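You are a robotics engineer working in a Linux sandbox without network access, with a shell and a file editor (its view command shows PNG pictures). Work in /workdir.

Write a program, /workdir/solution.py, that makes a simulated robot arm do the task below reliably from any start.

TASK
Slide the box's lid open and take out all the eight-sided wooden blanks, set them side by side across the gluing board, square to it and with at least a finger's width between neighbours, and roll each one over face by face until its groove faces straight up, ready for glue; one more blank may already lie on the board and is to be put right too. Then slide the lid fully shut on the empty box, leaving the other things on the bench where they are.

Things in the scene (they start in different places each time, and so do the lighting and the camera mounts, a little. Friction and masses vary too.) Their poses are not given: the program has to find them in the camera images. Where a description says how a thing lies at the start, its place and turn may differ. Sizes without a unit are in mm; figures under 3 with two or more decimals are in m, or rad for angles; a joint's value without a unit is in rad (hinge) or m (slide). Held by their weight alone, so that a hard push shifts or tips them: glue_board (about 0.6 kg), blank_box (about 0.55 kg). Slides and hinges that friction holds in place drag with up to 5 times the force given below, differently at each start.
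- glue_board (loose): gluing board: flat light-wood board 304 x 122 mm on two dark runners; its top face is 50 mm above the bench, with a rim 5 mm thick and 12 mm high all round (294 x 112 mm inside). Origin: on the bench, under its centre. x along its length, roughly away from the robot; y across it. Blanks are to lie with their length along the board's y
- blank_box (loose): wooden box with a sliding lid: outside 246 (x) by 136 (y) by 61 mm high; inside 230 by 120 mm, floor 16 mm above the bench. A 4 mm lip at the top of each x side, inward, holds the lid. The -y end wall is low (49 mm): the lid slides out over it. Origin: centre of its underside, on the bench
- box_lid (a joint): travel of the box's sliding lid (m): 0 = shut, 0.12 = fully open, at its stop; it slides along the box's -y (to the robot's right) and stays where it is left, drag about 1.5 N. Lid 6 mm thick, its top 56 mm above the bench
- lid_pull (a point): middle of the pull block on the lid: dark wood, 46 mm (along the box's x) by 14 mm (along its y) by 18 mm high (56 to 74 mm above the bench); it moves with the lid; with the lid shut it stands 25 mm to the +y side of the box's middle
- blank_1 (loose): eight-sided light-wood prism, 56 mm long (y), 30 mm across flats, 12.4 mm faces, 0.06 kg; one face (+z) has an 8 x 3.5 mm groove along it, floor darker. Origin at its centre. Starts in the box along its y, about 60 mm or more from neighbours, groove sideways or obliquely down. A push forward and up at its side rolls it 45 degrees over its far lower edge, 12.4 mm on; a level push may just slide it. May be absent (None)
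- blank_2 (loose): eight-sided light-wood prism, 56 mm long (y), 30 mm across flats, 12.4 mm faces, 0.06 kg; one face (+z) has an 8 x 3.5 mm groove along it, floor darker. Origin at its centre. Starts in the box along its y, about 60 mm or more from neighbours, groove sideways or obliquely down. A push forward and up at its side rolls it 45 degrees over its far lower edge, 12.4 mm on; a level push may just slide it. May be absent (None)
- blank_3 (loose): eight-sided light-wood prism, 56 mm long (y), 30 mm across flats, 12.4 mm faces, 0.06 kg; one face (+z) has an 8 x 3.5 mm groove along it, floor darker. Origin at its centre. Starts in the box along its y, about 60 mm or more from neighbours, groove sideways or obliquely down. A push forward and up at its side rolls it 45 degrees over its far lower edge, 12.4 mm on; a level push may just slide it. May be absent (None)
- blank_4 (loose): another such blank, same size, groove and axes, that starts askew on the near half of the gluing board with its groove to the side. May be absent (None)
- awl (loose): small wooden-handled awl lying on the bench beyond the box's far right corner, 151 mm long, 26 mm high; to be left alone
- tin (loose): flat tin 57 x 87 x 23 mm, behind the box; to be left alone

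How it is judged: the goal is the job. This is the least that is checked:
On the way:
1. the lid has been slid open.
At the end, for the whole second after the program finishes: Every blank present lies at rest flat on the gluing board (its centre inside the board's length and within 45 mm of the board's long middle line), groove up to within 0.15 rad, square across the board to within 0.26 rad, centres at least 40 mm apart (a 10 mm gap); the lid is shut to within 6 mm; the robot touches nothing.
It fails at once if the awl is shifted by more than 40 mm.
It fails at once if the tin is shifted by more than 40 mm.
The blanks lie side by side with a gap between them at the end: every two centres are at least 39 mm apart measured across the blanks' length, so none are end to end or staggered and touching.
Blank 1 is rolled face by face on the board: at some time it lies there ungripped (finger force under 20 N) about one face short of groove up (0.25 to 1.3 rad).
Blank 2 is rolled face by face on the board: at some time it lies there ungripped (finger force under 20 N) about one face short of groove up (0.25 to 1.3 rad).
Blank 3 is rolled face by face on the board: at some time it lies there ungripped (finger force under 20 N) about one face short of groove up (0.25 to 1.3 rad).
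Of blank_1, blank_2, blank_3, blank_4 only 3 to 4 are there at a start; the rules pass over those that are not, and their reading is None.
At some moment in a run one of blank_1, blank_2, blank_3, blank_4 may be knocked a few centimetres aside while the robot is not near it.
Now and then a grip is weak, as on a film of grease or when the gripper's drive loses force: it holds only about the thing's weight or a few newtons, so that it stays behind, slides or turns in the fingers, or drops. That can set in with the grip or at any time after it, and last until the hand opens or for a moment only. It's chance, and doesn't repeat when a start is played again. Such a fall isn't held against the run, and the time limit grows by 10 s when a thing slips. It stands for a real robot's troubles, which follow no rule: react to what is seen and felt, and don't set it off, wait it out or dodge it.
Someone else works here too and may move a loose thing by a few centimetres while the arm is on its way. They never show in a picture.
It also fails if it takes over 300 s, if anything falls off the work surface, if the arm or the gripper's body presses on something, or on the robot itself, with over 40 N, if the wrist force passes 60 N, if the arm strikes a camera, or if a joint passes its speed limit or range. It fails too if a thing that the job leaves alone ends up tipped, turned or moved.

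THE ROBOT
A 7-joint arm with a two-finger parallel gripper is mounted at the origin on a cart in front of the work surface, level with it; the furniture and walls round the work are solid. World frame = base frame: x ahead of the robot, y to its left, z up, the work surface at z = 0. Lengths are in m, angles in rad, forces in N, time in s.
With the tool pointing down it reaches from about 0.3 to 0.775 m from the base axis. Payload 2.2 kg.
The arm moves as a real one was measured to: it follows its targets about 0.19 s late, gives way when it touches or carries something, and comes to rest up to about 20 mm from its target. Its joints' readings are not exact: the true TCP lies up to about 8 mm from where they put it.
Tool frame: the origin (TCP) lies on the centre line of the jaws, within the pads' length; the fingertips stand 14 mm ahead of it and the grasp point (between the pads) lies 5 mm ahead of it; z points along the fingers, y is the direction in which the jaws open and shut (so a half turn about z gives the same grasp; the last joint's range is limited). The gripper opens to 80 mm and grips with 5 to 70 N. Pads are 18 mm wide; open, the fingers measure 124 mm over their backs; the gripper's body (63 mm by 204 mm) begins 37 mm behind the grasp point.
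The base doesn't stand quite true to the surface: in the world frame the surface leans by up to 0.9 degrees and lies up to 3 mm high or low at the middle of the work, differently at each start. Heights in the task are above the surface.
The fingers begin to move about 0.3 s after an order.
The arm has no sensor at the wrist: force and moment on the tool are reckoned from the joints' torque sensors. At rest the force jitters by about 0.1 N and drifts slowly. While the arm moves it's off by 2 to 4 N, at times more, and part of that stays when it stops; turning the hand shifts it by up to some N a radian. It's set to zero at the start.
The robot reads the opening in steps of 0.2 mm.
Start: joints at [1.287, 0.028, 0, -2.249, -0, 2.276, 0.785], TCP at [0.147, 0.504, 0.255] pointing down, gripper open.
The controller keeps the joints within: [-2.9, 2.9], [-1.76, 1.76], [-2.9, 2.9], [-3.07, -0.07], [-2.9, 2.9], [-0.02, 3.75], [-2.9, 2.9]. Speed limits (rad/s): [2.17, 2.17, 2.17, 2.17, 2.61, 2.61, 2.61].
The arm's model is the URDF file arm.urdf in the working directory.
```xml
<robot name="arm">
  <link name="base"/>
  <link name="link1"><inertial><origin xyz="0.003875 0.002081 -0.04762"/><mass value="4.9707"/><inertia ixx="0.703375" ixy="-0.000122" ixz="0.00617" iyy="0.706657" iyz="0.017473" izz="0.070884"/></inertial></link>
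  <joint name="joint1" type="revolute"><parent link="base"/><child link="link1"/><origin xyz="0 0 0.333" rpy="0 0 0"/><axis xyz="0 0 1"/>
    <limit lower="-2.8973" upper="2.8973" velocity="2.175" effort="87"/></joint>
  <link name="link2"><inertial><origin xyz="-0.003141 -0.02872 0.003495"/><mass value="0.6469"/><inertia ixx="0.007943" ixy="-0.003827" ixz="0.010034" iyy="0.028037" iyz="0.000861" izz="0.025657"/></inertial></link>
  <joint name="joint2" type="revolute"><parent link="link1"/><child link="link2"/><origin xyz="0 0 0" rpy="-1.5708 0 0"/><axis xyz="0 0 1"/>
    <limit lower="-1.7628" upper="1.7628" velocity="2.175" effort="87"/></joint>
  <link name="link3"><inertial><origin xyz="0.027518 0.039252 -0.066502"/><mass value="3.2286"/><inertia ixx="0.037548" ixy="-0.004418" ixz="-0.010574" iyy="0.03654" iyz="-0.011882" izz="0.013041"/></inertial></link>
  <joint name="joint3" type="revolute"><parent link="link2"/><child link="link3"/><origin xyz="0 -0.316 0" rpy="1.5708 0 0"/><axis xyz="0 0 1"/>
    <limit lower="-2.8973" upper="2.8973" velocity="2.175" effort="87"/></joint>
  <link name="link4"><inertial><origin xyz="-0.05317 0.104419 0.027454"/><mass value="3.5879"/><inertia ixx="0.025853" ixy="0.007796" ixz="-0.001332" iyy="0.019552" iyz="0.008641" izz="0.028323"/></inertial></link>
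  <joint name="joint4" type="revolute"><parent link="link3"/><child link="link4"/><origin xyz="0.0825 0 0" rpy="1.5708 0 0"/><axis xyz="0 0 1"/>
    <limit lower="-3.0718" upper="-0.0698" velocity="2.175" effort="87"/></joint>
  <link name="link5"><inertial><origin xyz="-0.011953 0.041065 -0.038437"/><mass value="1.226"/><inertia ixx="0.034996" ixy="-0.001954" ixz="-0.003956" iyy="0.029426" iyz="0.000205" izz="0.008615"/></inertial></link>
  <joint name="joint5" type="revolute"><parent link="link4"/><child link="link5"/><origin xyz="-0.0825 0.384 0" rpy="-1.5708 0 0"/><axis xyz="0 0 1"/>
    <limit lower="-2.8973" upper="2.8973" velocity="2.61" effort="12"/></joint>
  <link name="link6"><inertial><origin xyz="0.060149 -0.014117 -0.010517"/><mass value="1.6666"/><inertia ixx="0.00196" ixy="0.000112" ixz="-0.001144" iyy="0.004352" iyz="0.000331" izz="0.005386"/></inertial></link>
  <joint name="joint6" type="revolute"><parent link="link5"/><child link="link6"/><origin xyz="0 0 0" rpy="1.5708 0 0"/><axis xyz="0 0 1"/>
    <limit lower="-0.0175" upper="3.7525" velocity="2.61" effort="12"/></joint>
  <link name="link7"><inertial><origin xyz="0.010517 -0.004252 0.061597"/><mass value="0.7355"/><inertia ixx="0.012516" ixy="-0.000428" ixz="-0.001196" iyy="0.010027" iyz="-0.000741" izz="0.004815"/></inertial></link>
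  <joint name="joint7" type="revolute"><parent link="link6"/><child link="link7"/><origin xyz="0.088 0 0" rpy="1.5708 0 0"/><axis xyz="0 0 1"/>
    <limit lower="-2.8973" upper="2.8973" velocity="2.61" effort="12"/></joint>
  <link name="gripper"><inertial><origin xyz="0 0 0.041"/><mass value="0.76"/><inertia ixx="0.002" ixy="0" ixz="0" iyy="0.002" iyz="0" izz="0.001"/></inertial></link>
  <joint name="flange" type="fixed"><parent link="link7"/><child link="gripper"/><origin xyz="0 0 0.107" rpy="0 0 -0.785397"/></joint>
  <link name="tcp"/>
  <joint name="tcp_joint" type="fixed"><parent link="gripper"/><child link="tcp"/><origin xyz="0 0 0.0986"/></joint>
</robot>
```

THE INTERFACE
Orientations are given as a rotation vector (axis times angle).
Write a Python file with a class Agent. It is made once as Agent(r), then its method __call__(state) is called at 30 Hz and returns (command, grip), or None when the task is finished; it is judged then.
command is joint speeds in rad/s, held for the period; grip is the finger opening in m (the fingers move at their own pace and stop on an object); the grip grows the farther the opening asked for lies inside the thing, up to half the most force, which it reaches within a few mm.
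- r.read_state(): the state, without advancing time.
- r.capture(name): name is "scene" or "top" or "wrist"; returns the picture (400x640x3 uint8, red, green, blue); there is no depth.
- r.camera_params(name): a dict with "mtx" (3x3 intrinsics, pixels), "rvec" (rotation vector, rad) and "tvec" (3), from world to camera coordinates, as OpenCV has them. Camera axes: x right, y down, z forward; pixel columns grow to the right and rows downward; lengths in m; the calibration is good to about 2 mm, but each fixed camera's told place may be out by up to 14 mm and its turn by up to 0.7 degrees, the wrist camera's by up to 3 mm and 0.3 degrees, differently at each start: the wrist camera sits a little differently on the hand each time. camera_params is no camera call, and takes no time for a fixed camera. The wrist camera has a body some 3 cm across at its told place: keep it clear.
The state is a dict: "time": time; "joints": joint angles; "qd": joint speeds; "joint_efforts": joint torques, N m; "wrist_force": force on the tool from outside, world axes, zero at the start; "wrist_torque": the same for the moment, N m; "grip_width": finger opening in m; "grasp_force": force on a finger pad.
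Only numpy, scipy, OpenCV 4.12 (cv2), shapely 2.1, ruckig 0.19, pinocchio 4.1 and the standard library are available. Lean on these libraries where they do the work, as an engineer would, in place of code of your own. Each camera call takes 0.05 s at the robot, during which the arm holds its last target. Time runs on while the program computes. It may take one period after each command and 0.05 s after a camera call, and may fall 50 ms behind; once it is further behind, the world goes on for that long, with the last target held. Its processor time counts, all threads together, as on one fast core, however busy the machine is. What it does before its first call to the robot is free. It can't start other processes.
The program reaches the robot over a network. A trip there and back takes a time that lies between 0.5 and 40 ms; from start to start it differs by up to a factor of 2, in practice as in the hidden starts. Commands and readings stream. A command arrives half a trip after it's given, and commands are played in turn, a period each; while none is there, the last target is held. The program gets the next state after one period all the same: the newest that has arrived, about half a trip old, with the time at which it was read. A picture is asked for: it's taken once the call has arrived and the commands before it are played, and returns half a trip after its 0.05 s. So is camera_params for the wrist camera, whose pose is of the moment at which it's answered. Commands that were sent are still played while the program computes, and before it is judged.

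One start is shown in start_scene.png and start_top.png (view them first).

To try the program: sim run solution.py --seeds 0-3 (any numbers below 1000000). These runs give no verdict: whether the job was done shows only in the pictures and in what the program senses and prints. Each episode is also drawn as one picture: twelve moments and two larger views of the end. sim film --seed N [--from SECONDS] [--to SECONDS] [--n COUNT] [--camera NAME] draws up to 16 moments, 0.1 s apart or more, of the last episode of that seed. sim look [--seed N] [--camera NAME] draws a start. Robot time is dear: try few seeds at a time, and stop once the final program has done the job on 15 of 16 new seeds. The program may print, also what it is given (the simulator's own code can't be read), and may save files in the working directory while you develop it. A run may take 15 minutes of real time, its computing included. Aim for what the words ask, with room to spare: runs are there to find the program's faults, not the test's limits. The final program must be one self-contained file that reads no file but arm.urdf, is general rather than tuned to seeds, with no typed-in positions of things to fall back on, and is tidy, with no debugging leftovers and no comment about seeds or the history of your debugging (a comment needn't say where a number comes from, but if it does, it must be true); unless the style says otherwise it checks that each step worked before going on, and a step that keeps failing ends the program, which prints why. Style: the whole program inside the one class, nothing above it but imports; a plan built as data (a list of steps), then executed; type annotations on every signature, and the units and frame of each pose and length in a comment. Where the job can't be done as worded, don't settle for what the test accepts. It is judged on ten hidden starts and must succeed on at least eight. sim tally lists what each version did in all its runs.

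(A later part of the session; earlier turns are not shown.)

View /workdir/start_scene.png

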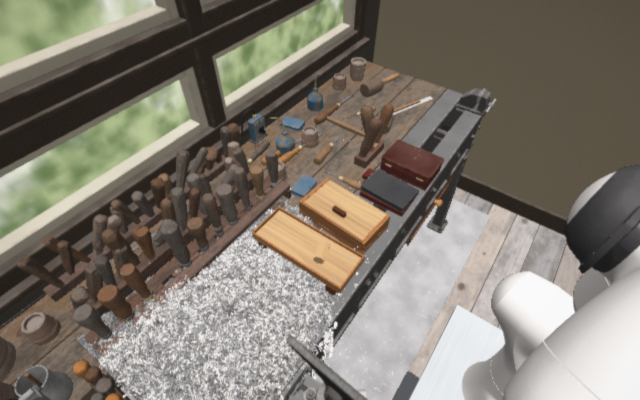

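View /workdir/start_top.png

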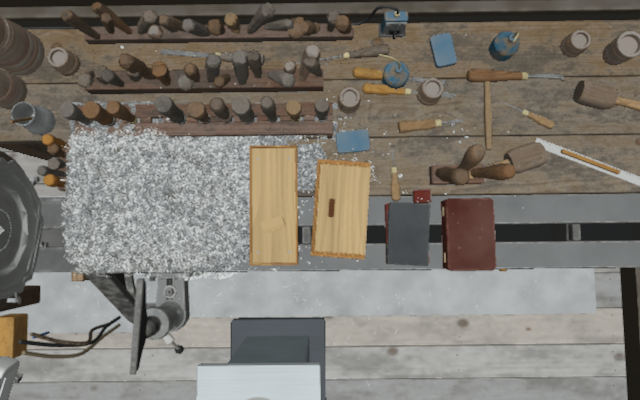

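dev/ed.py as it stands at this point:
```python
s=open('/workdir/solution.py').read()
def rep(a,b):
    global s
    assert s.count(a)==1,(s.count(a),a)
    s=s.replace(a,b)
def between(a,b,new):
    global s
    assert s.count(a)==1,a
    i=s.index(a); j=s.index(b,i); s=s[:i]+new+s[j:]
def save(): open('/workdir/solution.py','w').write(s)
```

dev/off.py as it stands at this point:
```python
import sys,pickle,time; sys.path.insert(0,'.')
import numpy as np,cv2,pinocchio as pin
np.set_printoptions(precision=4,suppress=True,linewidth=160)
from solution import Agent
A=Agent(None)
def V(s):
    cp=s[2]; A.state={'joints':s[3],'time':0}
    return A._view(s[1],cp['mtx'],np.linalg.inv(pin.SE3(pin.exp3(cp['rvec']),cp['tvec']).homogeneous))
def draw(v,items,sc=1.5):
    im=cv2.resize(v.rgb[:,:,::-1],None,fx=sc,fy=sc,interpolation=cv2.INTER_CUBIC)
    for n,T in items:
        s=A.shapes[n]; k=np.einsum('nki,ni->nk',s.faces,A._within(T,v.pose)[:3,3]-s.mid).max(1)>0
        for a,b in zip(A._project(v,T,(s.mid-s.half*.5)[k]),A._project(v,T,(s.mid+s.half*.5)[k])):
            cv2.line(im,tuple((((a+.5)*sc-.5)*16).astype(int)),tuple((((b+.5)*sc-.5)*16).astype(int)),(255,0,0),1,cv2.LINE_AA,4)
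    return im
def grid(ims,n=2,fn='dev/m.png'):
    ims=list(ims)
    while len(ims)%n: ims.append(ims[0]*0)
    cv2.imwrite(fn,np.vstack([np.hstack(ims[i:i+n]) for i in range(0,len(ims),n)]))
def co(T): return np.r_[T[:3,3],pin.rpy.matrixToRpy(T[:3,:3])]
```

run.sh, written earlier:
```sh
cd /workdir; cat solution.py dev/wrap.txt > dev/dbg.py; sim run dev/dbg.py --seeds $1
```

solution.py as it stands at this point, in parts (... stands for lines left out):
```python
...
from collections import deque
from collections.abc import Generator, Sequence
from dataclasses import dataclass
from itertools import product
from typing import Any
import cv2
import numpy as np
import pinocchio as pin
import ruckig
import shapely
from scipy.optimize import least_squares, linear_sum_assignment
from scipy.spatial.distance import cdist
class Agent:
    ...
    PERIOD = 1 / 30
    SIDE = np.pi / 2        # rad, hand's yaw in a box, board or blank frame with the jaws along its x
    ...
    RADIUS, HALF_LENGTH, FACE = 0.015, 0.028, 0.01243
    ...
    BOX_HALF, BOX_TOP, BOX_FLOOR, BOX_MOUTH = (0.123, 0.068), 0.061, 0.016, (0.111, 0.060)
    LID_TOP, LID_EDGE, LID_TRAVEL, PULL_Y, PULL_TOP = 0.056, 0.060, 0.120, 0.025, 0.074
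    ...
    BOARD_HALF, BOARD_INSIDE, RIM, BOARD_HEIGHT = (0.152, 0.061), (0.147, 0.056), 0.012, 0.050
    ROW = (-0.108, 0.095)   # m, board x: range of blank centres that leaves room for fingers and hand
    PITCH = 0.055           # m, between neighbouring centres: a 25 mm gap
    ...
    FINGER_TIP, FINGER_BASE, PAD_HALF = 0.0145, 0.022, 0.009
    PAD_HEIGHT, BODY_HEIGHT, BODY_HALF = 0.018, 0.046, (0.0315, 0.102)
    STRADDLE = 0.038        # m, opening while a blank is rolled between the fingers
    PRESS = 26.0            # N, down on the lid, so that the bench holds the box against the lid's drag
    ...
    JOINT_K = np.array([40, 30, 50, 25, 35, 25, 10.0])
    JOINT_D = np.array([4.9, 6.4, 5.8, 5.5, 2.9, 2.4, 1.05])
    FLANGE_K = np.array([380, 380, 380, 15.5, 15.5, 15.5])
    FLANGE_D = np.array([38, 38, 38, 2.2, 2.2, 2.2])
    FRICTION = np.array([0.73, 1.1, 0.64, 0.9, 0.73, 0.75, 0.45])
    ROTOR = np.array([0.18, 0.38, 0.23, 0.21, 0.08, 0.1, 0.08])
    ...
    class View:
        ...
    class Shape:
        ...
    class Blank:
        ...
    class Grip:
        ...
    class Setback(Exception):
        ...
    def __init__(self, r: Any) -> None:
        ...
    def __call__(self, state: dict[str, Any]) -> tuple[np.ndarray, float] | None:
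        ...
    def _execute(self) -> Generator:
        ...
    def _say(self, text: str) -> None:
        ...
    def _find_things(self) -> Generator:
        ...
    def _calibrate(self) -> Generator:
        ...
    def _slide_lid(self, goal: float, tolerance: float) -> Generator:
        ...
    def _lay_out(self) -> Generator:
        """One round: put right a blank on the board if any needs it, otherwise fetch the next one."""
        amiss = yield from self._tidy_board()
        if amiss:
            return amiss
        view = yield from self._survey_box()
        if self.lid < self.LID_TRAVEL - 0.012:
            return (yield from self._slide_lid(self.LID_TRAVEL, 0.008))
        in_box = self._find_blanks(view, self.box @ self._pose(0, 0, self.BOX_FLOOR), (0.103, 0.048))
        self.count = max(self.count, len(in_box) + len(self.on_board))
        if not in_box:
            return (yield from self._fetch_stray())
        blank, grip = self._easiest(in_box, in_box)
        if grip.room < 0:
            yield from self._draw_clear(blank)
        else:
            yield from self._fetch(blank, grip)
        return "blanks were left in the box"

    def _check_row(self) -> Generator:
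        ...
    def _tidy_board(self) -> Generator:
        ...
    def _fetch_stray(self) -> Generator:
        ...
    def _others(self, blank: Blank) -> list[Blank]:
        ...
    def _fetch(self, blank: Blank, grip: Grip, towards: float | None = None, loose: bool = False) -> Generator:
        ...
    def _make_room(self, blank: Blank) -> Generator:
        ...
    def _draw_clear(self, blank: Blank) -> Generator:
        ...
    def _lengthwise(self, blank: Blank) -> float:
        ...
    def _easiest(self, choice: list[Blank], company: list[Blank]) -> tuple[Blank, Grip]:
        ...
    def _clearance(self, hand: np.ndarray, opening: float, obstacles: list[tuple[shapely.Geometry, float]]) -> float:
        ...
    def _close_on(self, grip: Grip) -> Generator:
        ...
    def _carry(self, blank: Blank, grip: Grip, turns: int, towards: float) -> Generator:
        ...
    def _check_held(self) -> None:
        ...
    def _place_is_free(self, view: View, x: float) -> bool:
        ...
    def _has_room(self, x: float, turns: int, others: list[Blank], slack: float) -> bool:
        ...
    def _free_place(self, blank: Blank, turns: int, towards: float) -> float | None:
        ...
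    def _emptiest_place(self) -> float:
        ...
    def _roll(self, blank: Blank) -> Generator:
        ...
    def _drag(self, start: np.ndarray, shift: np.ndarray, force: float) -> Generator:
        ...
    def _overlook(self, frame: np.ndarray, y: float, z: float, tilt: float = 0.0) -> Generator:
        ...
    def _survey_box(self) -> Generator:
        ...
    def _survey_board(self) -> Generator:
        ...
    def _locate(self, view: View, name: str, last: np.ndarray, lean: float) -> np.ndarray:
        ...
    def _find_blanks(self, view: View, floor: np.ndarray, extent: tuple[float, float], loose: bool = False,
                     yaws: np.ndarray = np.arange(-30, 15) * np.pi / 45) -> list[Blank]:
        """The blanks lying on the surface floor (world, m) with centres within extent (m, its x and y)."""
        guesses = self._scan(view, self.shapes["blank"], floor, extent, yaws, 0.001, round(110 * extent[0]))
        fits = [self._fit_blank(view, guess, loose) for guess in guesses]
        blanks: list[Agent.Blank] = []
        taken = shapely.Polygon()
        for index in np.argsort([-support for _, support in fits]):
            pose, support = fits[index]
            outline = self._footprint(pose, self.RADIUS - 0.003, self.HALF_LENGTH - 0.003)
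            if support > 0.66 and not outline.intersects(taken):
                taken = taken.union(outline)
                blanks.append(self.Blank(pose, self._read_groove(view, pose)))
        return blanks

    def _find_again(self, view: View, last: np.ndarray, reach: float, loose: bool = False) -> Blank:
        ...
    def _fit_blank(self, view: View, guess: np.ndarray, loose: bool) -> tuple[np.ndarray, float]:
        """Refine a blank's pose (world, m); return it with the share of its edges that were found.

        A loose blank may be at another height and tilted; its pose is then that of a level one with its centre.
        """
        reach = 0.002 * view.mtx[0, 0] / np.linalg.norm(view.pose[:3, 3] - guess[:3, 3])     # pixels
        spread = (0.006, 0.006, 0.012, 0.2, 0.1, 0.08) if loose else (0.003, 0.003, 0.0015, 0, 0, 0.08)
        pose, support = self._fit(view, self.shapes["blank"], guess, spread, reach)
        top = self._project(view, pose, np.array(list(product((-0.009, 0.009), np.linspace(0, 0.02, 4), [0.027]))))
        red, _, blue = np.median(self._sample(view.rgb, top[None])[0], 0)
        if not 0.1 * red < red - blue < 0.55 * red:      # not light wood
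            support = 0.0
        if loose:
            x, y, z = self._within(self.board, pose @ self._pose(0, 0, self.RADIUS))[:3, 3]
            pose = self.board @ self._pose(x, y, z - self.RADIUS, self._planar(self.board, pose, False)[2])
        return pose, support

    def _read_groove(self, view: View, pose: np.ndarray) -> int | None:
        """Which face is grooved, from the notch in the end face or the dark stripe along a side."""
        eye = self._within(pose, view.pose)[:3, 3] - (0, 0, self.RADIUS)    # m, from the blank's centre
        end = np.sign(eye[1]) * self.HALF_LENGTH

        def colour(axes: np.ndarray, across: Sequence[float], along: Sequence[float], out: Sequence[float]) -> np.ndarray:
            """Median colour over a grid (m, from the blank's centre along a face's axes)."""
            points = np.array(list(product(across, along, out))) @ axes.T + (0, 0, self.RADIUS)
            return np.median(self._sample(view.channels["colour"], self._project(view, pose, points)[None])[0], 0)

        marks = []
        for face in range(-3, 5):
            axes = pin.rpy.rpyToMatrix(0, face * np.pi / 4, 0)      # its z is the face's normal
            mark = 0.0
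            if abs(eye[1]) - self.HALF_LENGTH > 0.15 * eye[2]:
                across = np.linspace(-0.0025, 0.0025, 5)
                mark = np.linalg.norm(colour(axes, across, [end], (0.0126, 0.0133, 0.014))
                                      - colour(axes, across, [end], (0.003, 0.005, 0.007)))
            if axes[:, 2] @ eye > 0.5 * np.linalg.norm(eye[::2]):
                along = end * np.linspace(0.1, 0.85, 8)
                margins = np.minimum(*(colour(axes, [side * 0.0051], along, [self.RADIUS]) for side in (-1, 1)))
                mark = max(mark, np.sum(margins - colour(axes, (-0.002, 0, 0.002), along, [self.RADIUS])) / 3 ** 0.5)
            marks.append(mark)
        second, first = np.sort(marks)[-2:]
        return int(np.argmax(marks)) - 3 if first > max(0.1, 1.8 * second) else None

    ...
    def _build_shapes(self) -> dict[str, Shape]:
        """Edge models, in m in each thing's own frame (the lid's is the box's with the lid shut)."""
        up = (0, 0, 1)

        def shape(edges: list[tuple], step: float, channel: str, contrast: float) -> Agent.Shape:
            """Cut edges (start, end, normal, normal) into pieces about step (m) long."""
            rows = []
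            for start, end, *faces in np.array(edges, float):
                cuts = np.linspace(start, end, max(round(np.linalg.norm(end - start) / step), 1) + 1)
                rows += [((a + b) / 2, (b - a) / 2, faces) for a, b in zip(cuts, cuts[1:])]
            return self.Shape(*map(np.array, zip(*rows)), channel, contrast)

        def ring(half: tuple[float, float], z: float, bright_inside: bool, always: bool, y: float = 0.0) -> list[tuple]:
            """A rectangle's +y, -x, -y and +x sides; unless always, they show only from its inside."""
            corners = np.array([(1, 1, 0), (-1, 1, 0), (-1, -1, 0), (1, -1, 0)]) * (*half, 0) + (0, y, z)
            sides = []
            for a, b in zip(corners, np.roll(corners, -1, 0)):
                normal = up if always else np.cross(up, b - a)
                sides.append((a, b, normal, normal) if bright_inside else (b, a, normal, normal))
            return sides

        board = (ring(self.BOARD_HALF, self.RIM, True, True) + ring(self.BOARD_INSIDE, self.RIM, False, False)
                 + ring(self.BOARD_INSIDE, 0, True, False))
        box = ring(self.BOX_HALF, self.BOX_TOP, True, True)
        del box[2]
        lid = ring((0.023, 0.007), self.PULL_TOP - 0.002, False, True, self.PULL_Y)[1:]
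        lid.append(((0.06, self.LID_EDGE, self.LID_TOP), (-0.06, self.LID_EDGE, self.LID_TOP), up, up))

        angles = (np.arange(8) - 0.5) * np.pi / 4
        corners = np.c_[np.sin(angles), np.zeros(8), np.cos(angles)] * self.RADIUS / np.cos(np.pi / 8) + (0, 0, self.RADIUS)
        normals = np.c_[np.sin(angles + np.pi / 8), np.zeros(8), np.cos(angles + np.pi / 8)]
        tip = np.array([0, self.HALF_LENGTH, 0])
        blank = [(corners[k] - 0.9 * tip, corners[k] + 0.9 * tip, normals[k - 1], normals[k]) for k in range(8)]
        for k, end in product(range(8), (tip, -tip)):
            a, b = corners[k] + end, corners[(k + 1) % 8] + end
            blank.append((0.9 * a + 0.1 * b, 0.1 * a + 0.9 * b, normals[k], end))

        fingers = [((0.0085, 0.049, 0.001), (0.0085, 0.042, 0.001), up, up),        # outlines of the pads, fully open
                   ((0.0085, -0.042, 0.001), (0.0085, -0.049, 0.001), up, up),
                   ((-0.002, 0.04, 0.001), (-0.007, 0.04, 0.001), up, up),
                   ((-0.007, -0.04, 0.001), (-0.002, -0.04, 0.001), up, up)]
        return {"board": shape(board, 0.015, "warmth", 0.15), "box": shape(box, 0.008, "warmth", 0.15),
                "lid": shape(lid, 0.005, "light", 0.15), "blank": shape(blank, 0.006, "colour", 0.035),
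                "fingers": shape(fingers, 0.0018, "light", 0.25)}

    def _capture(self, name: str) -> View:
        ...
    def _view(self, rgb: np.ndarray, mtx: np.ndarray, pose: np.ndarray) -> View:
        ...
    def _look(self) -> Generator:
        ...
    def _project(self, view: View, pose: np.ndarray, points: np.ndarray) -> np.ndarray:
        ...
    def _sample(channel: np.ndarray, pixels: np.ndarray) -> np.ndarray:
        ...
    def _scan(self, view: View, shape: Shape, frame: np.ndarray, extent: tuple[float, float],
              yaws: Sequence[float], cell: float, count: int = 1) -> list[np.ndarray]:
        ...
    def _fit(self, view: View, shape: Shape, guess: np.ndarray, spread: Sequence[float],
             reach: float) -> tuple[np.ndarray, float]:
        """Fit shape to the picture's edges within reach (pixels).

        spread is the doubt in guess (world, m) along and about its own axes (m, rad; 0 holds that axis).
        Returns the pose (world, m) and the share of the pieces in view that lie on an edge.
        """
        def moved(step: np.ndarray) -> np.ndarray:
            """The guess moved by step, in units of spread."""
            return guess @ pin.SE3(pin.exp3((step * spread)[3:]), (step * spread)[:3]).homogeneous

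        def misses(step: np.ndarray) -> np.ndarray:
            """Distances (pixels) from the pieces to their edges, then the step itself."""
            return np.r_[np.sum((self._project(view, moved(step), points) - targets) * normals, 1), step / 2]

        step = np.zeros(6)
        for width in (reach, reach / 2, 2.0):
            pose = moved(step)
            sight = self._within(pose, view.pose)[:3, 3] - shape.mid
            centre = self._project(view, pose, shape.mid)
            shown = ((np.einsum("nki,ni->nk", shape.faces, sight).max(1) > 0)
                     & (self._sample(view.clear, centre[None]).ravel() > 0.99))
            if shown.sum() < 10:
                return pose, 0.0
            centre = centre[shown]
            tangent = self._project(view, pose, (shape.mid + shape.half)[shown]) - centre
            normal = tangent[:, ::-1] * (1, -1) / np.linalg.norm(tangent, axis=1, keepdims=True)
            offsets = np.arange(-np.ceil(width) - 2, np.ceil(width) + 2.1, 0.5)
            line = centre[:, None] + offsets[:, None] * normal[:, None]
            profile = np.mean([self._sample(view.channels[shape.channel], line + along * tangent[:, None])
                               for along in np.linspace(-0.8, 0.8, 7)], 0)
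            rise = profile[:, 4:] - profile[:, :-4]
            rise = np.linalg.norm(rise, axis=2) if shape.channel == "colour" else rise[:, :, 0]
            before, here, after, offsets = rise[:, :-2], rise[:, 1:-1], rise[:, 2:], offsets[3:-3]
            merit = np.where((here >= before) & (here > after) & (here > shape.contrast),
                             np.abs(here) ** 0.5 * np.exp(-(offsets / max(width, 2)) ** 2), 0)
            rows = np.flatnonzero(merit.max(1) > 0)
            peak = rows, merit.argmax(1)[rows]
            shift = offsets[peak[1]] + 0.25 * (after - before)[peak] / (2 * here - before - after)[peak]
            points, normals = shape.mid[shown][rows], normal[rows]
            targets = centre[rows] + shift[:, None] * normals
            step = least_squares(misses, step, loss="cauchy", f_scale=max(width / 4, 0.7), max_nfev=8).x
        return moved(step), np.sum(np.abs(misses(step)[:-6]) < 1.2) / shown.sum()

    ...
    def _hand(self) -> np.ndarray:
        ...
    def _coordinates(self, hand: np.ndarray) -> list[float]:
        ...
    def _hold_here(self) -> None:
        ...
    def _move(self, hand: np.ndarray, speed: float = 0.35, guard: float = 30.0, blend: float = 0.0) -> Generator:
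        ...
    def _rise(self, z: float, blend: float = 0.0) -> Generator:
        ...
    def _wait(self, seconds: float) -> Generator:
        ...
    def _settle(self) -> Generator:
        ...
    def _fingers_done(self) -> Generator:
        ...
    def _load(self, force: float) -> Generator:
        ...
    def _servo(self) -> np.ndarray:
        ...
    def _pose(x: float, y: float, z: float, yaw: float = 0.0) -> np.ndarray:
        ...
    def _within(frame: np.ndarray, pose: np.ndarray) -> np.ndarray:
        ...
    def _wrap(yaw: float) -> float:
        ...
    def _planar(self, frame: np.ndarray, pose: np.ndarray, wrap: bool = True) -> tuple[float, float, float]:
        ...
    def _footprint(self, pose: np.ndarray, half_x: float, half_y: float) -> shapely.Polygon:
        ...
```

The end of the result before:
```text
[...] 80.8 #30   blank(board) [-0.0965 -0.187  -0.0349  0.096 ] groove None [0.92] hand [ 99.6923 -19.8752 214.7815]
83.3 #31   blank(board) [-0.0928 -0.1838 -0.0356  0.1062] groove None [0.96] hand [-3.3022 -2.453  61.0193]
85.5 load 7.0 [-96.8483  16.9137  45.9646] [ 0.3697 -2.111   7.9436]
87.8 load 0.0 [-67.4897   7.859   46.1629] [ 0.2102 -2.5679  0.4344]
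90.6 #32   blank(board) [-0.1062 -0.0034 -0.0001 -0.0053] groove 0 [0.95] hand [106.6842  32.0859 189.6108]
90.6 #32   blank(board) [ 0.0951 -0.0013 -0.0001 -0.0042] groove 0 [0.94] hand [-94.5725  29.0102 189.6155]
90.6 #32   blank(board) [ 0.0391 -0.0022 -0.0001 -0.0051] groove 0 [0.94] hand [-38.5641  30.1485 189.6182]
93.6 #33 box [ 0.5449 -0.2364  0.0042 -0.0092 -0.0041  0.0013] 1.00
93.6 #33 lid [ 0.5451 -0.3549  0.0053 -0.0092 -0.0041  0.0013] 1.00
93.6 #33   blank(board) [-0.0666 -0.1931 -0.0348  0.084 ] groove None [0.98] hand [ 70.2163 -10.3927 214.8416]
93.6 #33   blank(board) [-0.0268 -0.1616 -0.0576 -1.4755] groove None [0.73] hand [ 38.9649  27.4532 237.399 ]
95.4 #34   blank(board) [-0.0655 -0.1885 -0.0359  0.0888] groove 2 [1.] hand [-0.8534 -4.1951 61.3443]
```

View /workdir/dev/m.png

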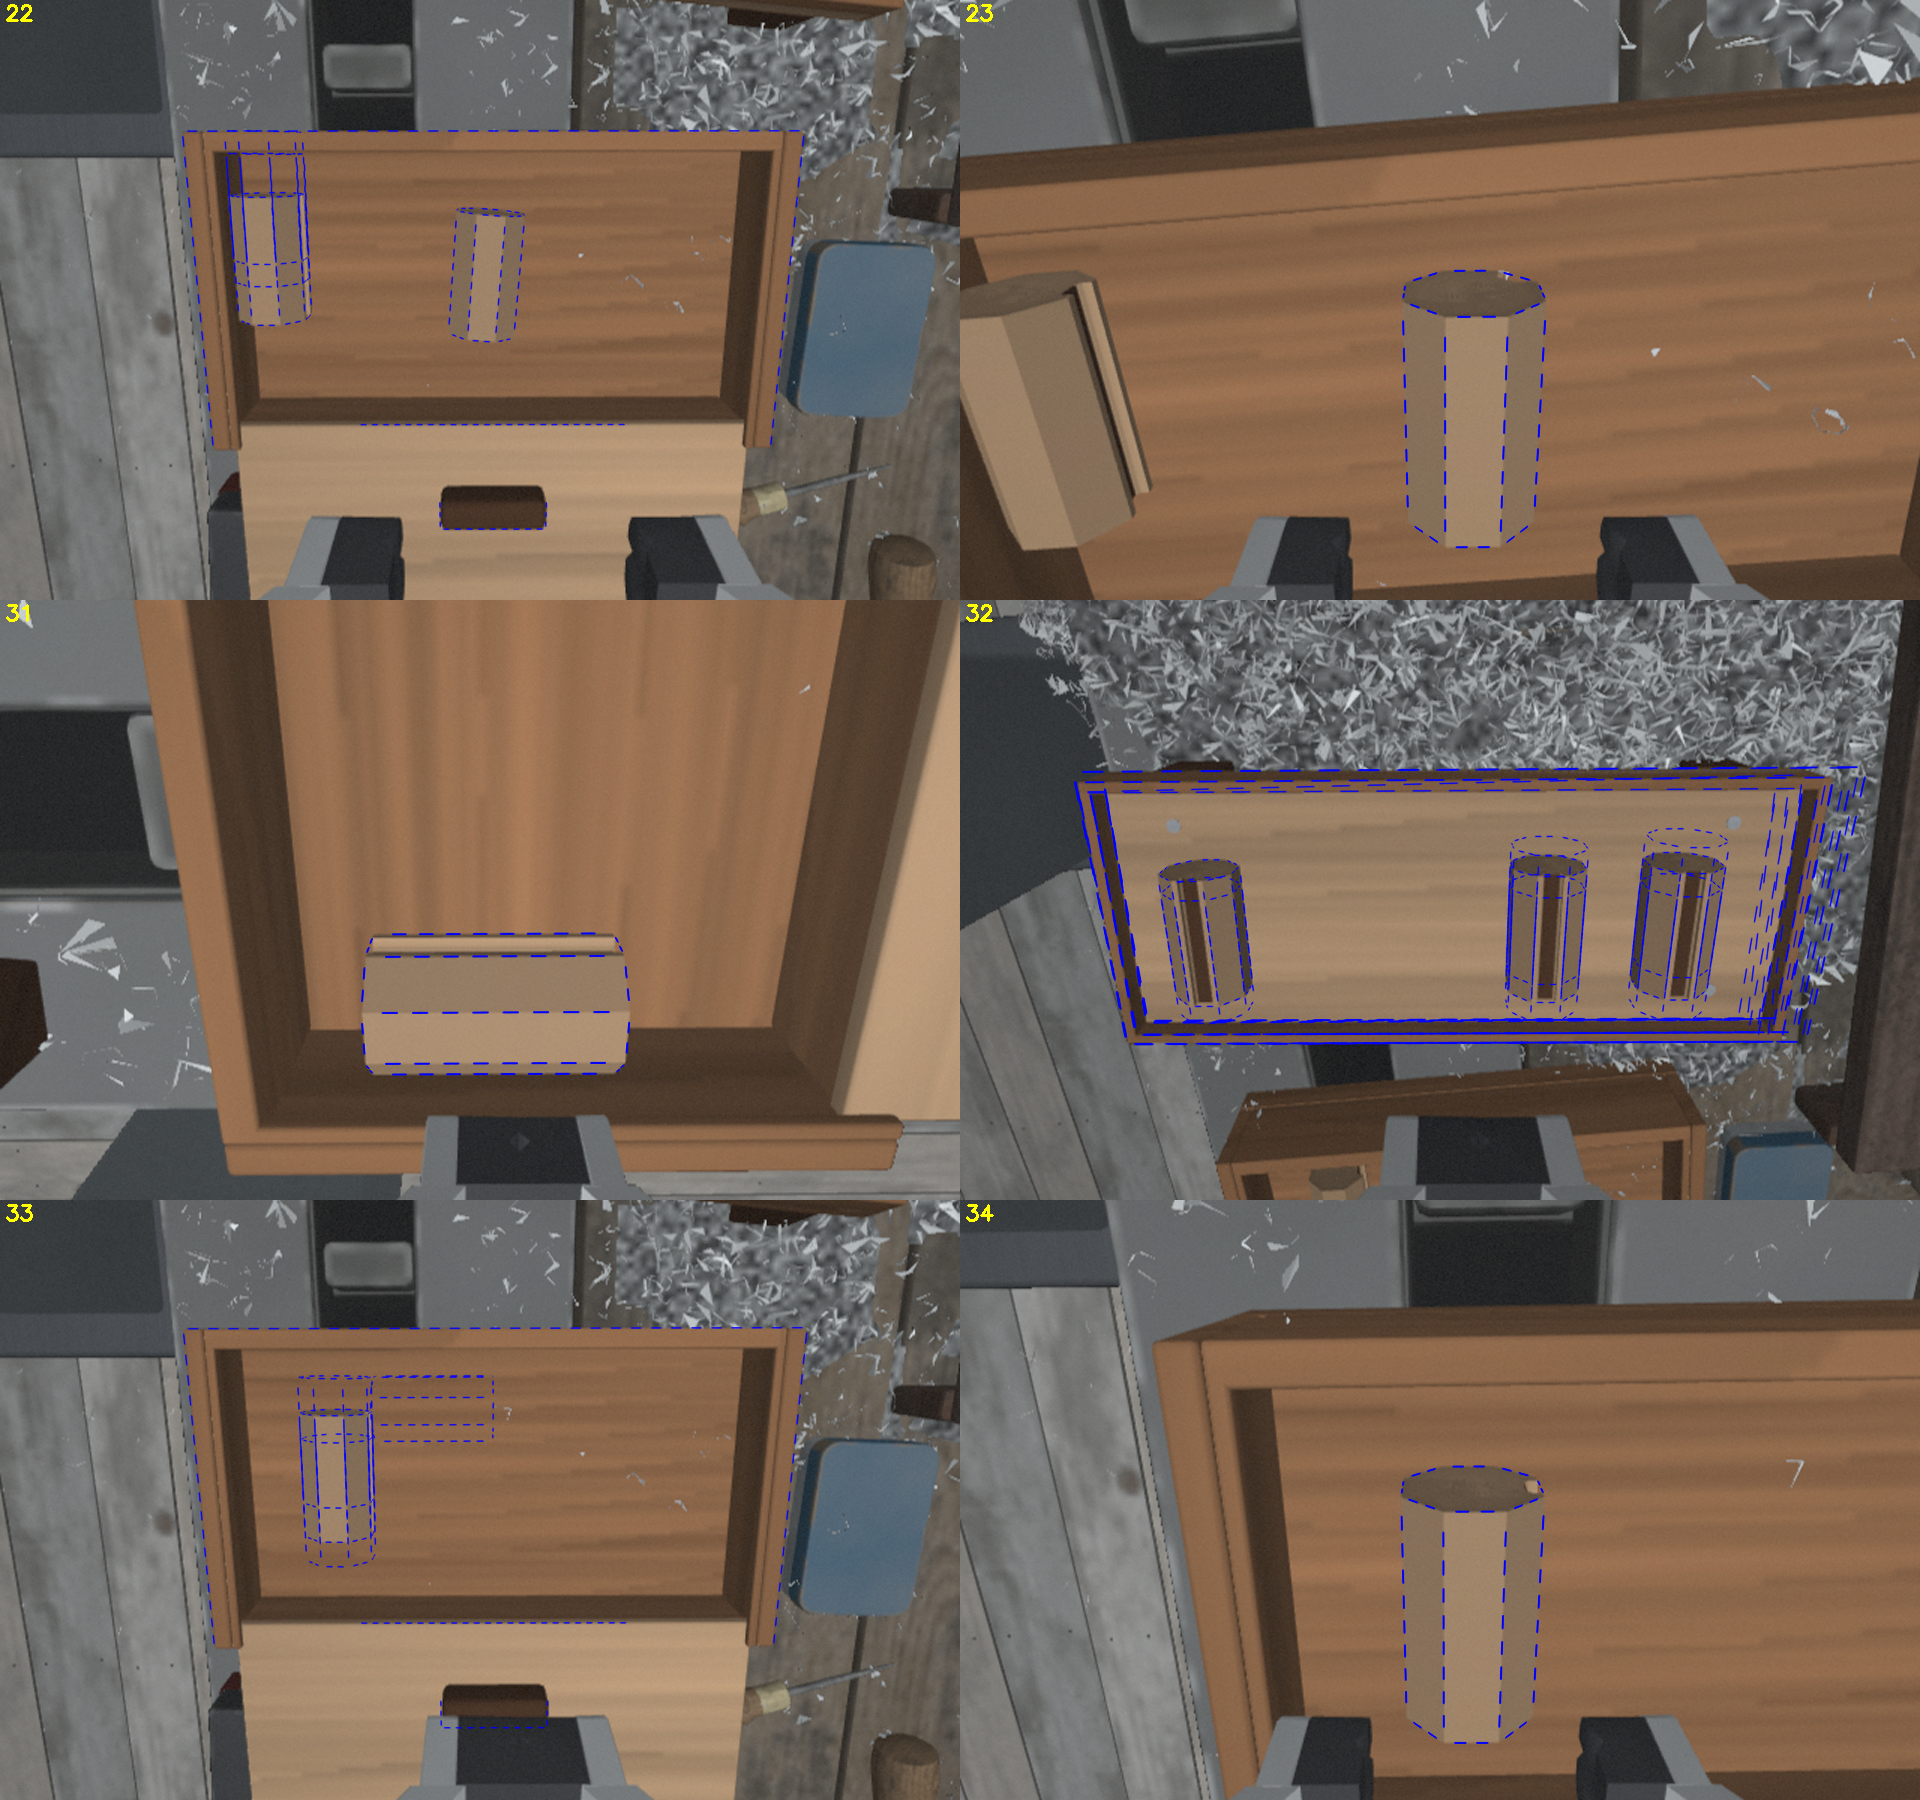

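```bash
cd /workdir; cat > dev/e3.py <<'E'
from ed import *
between('        def misses(step','        step = np.zeros(6)','''        def misses(step: np.ndarray) -> np.ndarray:
            """Distances (pixels) from the pieces to their edges."""
            return np.sum((self._project(view, moved(step), points) - targets) * normals, 1)

        def costs(step: np.ndarray, scale: float) -> np.ndarray:
            """The misses, flattened beyond scale (pixels) so that stray edges count little, and the step itself."""
            ratio = misses(step) / scale
            return np.r_[scale * np.sign(ratio) * np.sqrt(np.log1p(ratio ** 2)), step / 2]

''')
rep('least_squares(misses, step, loss="cauchy", f_scale=max(width / 4, 0.7), max_nfev=8).x','least_squares(costs, step, args=(max(width / 4, 0.7),), max_nfev=8, ftol=1e-3).x')
rep('''        return moved(step), np.sum(np.abs(misses(step)[:-6]) < 1.2) / shown.sum()''','''        found = np.isin(np.arange(shown.sum()), rows[np.abs(misses(step)) < 1.2])
        lengthwise = np.abs(shape.half[shown, 1]) > 1e-6
        shares = [found[group].mean() for group in (lengthwise, ~lengthwise) if group.sum() > 3]
        return moved(step), (min(shares) + found.mean()) / 2''')
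rep("Returns the pose (world, m) and the share of the pieces in view that lie on an edge.","Returns the pose (world, m) and its support, from 0 to 1: how much of it lies on edges, along and across.")
between('        def ring(','        lid = ring','''        def ring(half: tuple[float, float], z: float, bright_inside: bool, seen_from: int, y: float = 0.0) -> list[tuple]:
            """A rectangle's +y, -x, -y and +x sides, which show from inside (1), outside (-1) or anywhere above (0)."""
            corners = np.array([(1, 1, 0), (-1, 1, 0), (-1, -1, 0), (1, -1, 0)]) * (*half, 0) + (0, y, z)
            sides = []
            for a, b in zip(corners, np.roll(corners, -1, 0)):
                normal = seen_from * np.cross(up, b - a) if seen_from else up
                sides.append((a, b, normal, normal) if bright_inside else (b, a, normal, normal))
            return sides

        board = (ring(self.BOARD_INSIDE, 0, True, 1) + ring(self.BOARD_INSIDE, self.RIM, False, 1)
                 + ring(self.BOARD_INSIDE, self.RIM, True, -1))
        box = ring(self.BOX_HALF, self.BOX_TOP, True, 0)
        del box[2]      # the low end wall lies under the lid
''')
rep("0.002, False, True, self.PULL_Y)","0.002, False, 0, self.PULL_Y)")
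rep('shape(board, 0.015, "warmth", 0.15), "box": shape(box, 0.008, "warmth", 0.15)','shape(board, 0.012, "light", 0.06), "box": shape(box, 0.008, "warmth", 0.1)')
save()
E
python dev/e3.py; cat >> dev/off.py <<'E'
class R:
    def capture(s,n): return s.s[1] if s.s[1].ndim==3 else cv2.imdecode(s.s[1],1)
    def camera_params(s,n):
        M=np.linalg.inv(s.s[3]); return dict(mtx=s.s[2],rvec=pin.log3(M[:3,:3]),tvec=M[:3,3])
A.robot=R()
def W(s): A.robot.s=s; A.state=s[4]; return A._capture(s[0])
E
cat > dev/t5.py <<'E'
from off import *
import glob
def feat(v,T):
    out=[];cols=[]
    for f in (-1,0,1):
        ax=pin.rpy.rpyToMatrix(0,f*np.pi/4,0); P=np.array([(a,y,.015) for a in(-.003,0,.003) for y in np.linspace(-.022,.022,9)])@ax.T+(0,0,.015)
        px=A._project(v,T,P)[None]; k=A._sample(v.clear,px).ravel()>.99
        if k.sum()<3: continue
        c=A._sample(v.channels['colour'],px)[0][k]; m=np.median(c,0); cols.append(np.exp(m)-20); out.append(np.percentile(np.linalg.norm(c-m,axis=1),75))
    if not cols: return [0]*3
    r,g,b=cols[int(np.argmax([c[1] for c in cols]))]
    return np.median(out),(r-b)/r,(g-b)/(r-b+1e-9)
def job(fn):
  log,sh,ev=pickle.load(open(fn,'rb')); tr=[];fa=[];fr=[]
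  for i,s in enumerate(sh):
    if not s[5]: continue
    v=W(s); n=s[5][0][0]; z=A._hand()[2,3]
    if n in('board','box') and z>.2:
        T0=max([x for x in s[5] if x[0]==n],key=lambda x:x[2])[1]; c=co(T0)
        try: T=A._locate(v,n,A._pose(c[0]+.02,c[1]-.02,.05 if n=='board' else 0,c[5]+.05),.01)
        except Exception as e: print(fn,i,e); continue
        fr.append((n,round(A._fit(v,A.shapes[n],T,(.001,)*6,2)[1],2),round((T[2,3]-c[2])*1e3,1)))
        fl=T if n=='board' else T@A._pose(0,0,.016); ext=(.135,.044) if n=='board' else (.103,.048); A.board=T
        if n=='box' and A._planar(T,[x for x in s[5] if x[0]=='lid'][0][1])[1]>-.1: continue
        gs=A._scan(v,A.shapes['blank'],fl,ext,np.arange(-30,15)*np.pi/45,.001,14); fits=sorted([A._fit_blank(v,g,False) for g in gs],key=lambda x:-x[1]); tk=[]
        for P,su in fits:
            o=A._footprint(P,.012,.025)
            if any(o.intersects(k) for k in tk): continue
            if su>.7: tk.append(o); tr.append((su,*feat(v,P),A._within(fl,P)[2,3]*1e3))
            else: fa.append((su,*feat(v,P),A._within(fl,P)[2,3]*1e3))
  return fn,fr,np.array(tr),np.array(fa)
from multiprocessing import Pool
for fn,fr,tr,fa in Pool(4).map(job,sys.argv[1:]):
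    print(fn,[tuple(map(str,x)) for x in fr].__repr__().replace("'","")); print(' true',len(tr),tr.min(0),tr.max(0)); print(' false',fa[np.argsort(-fa[:,0])[:4]])
E
OMP_NUM_THREADS=1 python dev/t5.py dev/r_*.pk dev/old/r_161369.pk
```

```text
dev/r_140470.pk [(board, 0.98, 0.3), (board, 0.98, 0.3), (board, 0.98, 0.3)]
 true 3 [ 0.8854  0.0146  0.3662  0.5528 -0.4829] [ 0.8854  0.0169  0.3676  0.555  -0.3771]
 false [[ 0.3763  0.2001  0.3635  0.5493 -0.3825]
 [ 0.3568  0.1802  0.3654  0.5559 -2.0926]
 [ 0.3568  0.0729  0.3656  0.5482 -0.7353]
 [ 0.3568  0.3202  0.3659  0.5493  0.7211]]
dev/r_145464.pk [(board, 0.98, 0.5), (box, 1.0, -0.0), (box, 1.0, -0.0), (box, 1.0, -0.0), (board, 0.98, 0.5), (board, 0.98, 0.5), (box, 1.0, -0.0), (board, 0.98, 0.5), (box, 1.0, -0.0), (board, 0.98, 0.5), (box, 1.0, -0.0), (board, 0.98, 0.5), (box, 1.0, -0.0), (box, 1.0, -0.0), (box, 1.0, -0.0), (board, 0.98, 0.5)]
 true 19 [ 0.8568  0.0089  0.3755  0.552  -0.6823] [1.     0.0281 0.3936 0.6089 2.8766]
 false [[ 0.475   0.0726  0.388   0.5705  0.8751]
 [ 0.4635  0.2583  0.3815  0.5762 -0.5661]
 [ 0.4554  0.0264  0.5032  0.4204 -0.8757]
 [ 0.4453  0.0614  0.4914  0.4138 -3.2242]]
dev/r_147056.pk [(board, 0.98, 0.4), (box, 1.0, -0.0), (box, 1.0, 0.0), (box, 1.0, 0.0), (board, 0.98, 0.3), (board, 0.98, 0.3), (box, 1.0, 0.0), (board, 0.98, 0.4), (box, 1.0, 0.0), (board, 0.98, 0.3), (box, 1.0, 0.0), (board, 0.98, 0.4), (box, 1.0, 0.0), (board, 0.98, 0.3), (box, 1.0, 0.0), (board, 0.98, 0.3), (box, 1.0, 0.0), (board, 0.98, 0.4), (box, 1.0, 0.0), (board, 0.98, 0.4), (box, 1.0, 0.0), (board, 0.98, 0.4), (box, 1.0, 0.0), (board, 0.98, 0.4), (box, 1.0, 0.0)]
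 true 45 [ 0.8568  0.008   0.3337  0.4966 -0.7814] [1.     0.0198 0.3424 0.5129 1.5954]
 false [[ 0.5026  0.0742  0.3435  0.5044 -0.8136]
 [ 0.5026  0.0304  0.4726  0.4347  4.7496]
 [ 0.4818  0.0292  0.4734  0.4404  2.7263]
 [ 0.474   0.0314  0.4734  0.4377  5.7539]]
dev/old/r_161369.pk [(board, 0.98, 0.4), (box, 1.0, 0.2), (box, 0.9, 0.1), (box, 1.0, 0.2), (board, 0.98, 0.4), (board, 0.98, 0.4), (box, 1.0, 0.2), (board, 0.98, 0.4), (board, 0.98, 0.4), (box, 1.0, 0.2), (board, 0.98, 0.4), (box, 1.0, 0.2), (board, 0.98, 0.5), (box, 1.0, 0.2), (box, 1.0, 0.2), (box, 1.0, 0.2), (board, 0.98, 0.4)]
 true 27 [ 0.8281  0.007   0.3273  0.5632 -0.6828] [0.9714 0.0116 0.3514 0.6384 2.2409]
 false [[ 0.5755  0.4422  0.4738  0.4796  0.4396]
 [ 0.5599  0.1245  0.4749  0.4671  0.1134]
 [ 0.5391  0.3621  0.4784  0.4588 -1.3673]
 [ 0.5312  0.0673  0.4804  0.464   1.0857]]
```

```bash
cd /workdir; cat > dev/e4.py <<'E'
from ed import *
between('        top = self._project(view, pose, np.array(list(product((-0.009','        if loose:','''        if not self._is_plain_wood(view, pose):
            support = 0.0
''')
rep('''    def _read_groove(self''','''    def _face_colours(self, view: View, pose: np.ndarray, face: int, *grid: Sequence[float]) -> np.ndarray:
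        """Log colours of a blank (world, m) over a grid: m from its centre across, along and out through a face."""
        points = np.array(list(product(*grid))) @ pin.rpy.rpyToMatrix(0, face * np.pi / 4, 0).T + (0, 0, self.RADIUS)
        pixels = self._project(view, pose, points)[None]
        clear = self._sample(view.clear, pixels).ravel() > 0.99
        return self._sample(view.channels["colour"], pixels)[0][clear if clear.any() else slice(None)]

    def _is_plain_wood(self, view: View, pose: np.ndarray) -> bool:
        """Whether the three upper faces of a blank at pose (world, m) are even and of light wood's colour."""
        grid = (-0.003, 0, 0.003), np.linspace(-0.022, 0.022, 9), [self.RADIUS]
        faces = [self._face_colours(view, pose, face, *grid) for face in (-1, 0, 1)]
        means = np.array([np.median(face, 0) for face in faces])
        spreads = [np.percentile(np.linalg.norm(face - mean, axis=1), 70) for face, mean in zip(faces, means)]
        red, _, blue = means[means[:, 1].argmax()]
        return np.median(spreads) < 0.05 and 0.12 < red - blue < 0.6

    def _read_groove(self''')
between('        def colour(axes','        second, first','''        def colour(face: int, *grid: Sequence[float]) -> np.ndarray:
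            return np.median(self._face_colours(view, pose, face, *grid), 0)

        marks = []
        for face in range(-3, 5):
            mark = 0.0
            if abs(eye[1]) - self.HALF_LENGTH > 0.15 * eye[2]:
                across = np.linspace(-0.0025, 0.0025, 5)
                mark = np.linalg.norm(colour(face, across, [end], (0.0126, 0.0133, 0.014))
                                      - colour(face, across, [end], (0.003, 0.005, 0.007)))
            if abs(face * np.pi / 4 - np.arctan2(eye[0], eye[2])) < np.pi / 3:
                along = end * np.linspace(0.1, 0.85, 8)
                margins = np.minimum(*(colour(face, [side * 0.0051], along, [self.RADIUS]) for side in (-1, 1)))
                mark = max(mark, np.sum(margins - colour(face, (-0.002, 0, 0.002), along, [self.RADIUS])) / 3 ** 0.5)
            marks.append(mark)
''')
rep("support > 0.66 and","support > 0.68 and")
rep("self.count = max(self.count, len(in_box) + len(self.on_board))","self.count = int(np.clip(len(in_box) + len(self.on_board), self.count, 4))")
save()
E
python dev/e4.py; OMP_NUM_THREADS=1 python dev/t5.py dev/r_*.pk | grep -v board; mv dev/r_*.pk dev/old; time bash dev/run.sh 2,4,5,6
```

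```text
 true 3 [ 0.8854  0.0146  0.3662  0.5528 -0.4829] [ 0.8854  0.0169  0.3676  0.555  -0.3771]
 false [[ 0.2578  0.0469  0.3639  0.5564  0.6407]
 [ 0.2005  0.0262  0.3648  0.5607 -1.2439]
 [ 0.2005  0.0208  0.3659  0.5536 -0.5033]
 [ 0.1719  0.0246  0.3664  0.5573 -1.426 ]]
 true 19 [ 0.8568  0.0089  0.3755  0.552  -0.6823] [1.     0.0281 0.3936 0.6089 2.8766]
 false [[ 0.4554  0.0264  0.5032  0.4204 -0.8757]
 [ 0.4453  0.0614  0.4914  0.4138 -3.2242]
 [ 0.3922  0.0438  0.4973  0.415   2.2885]
 [ 0.388   0.0273  0.4994  0.4163 -0.6397]]
 true 45 [ 0.8568  0.008   0.3337  0.4966 -0.7814] [1.     0.0198 0.3424 0.5129 1.5954]
 false [[0.5026 0.0304 0.4726 0.4347 4.7496]
 [0.4818 0.0292 0.4734 0.4404 2.7263]
 [0.474  0.0314 0.4734 0.4377 5.7539]
 [0.4661 0.0313 0.4717 0.4357 3.4284]]
seed 2: ran (147.03 s, 5.83 s of it while the program computed)
  peaks (forces smoothed over 0.04 s; joint_speed as a share of its limit): {'wrist_N': 30.3, 'joint_speed': 0.49}; upsets: ['blank_4 knocked at 71.3 s']
  printed:
    tag 140470
    [  0.0 s] done: find the box and the board
    [  6.4 s] done: calibrate the wrist camera
    [ 18.3 s] done: slide the lid open
    [132.4 s] done: lay out and roll the blanks
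    [143.2 s] done: slide the lid shut
    [145.1 s] done: check the row of blanks
    rolls ['-2@70', '-1@82', '0@95', '2@-83', '1@-95', '0@-109', '-3@5', '-2@17', '-1@30', '0@42', '3@-14', '2@-27', '1@-39', '0@-51']
    fix [4.0559 1.2693 0.5871] lid 0.2 final [([95.59, -0.87, -0.0], 0), ([-106.53, -2.98, 0.0], 0), ([-49.01, -1.98, -0.0], 0), ([41.67, -1.23, -0.01], 0)]
seed 4: ran (63.89 s, 6.67 s of it while the program computed)
  peaks (forces smoothed over 0.04 s; joint_speed as a share of its limit): {'wrist_N': 29.71, 'joint_speed': 0.46}
  printed:
    tag 142628
    [  0.0 s] done: find the box and the board
    [  6.2 s] done: calibrate the wrist camera
    [ 17.8 s] done: slide the lid open
    [ 30.1 s] the blank touched down early
    [ 31.2 s] lay out and roll the blanks: the blank is not where it was
    [ 39.2 s] lay out and roll the blanks: the blank is not where it was
    [ 46.6 s] lay out and roll the blanks: the blank is not where it was
    [ 54.7 s] lay out and roll the blanks: the blank is not where it was
    [ 62.3 s] lay out and roll the blanks: the blank is not where it was
    rolls []
    fix [1.342  0.9149 3.0124] lid 117.8 final []
seed 5: ran (94.37 s, 8.95 s of it while the program computed)
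  peaks (forces smoothed over 0.04 s; joint_speed as a share of its limit): {'wrist_N': 29.95, 'joint_speed': 0.47}; upsets: ['blank_4 knocked at 61.9 s']
  printed:
    tag 149217
    [  0.0 s] done: find the box and the board
    [  6.2 s] done: calibrate the wrist camera
    [ 18.1 s] done: slide the lid open
    [ 26.7 s] lay out and roll the blanks: the blank slipped out of the fingers
    [ 39.7 s] lay out and roll the blanks: the blank is not where it was
    [ 69.7 s] lay out and roll the blanks: a blank is missing
    [ 82.8 s] lay out and roll the blanks: the blank is not where it was
    [ 91.3 s] the blank touched down early
    [ 92.8 s] lay out and roll the blanks: the hand met something in its way
    rolls ['-3@57', '-2@68', '-1@79', '0@92', '0@82', '-2@67']
    fix [-0.1659  1.5297  2.096 ] lid 117.6 final [([70.0, 0.0, 0.0], -2)]
seed 6: ran (137.97 s, 6.42 s of it while the program computed)
  peaks (forces smoothed over 0.04 s; joint_speed as a share of its limit): {'wrist_N': 29.91, 'joint_speed': 0.48}; upsets: ['blank_1 knocked at 21.8 s']
  printed:
    tag 190176
    [  0.0 s] done: find the box and the board
    [  6.4 s] done: calibrate the wrist camera
    [ 18.3 s] done: slide the lid open
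    [ 72.9 s] lay out and roll the blanks: the blank is not where it was
    [ 78.8 s] lay out and roll the blanks: the blank is not where it was
    [ 84.9 s] lay out and roll the blanks: the blank is not where it was
    [ 91.3 s] lay out and roll the blanks: the blank is not where it was
    [107.2 s] lay out and roll the blanks: the blank must be set down afresh before it can roll on
    [123.1 s] done: lay out and roll the blanks
    [134.0 s] done: slide the lid shut
    [135.9 s] done: check the row of blanks
    rolls ['-2@70', '-1@82', '0@94', '-3@3', '-2@16', '-1@28', '0@41', '3@-70', '2@-83', '1@-95', '2@-39', '1@-52', '1@-39', '0@-51']
    fix [ 1.4493  1.9466 -1.7   ] lid 0.2 final [([-49.73, -3.12, -0.01], 0), ([96.42, -1.51, -0.01], 0), ([41.98, -2.75, -0.01], 0), ([-106.24, -3.28, -0.01], 0)]
seed 2 drawn, picture: /workdir/pics/film_15_2.png
seed 4 drawn, picture: /workdir/pics/film_15_4.png
seed 5 drawn, picture: /workdir/pics/film_15_5.png
seed 6 drawn, picture: /workdir/pics/film_15_6.png
4 run

real	7m8.856s
user	0m0.055s
sys	0m0.012s
```

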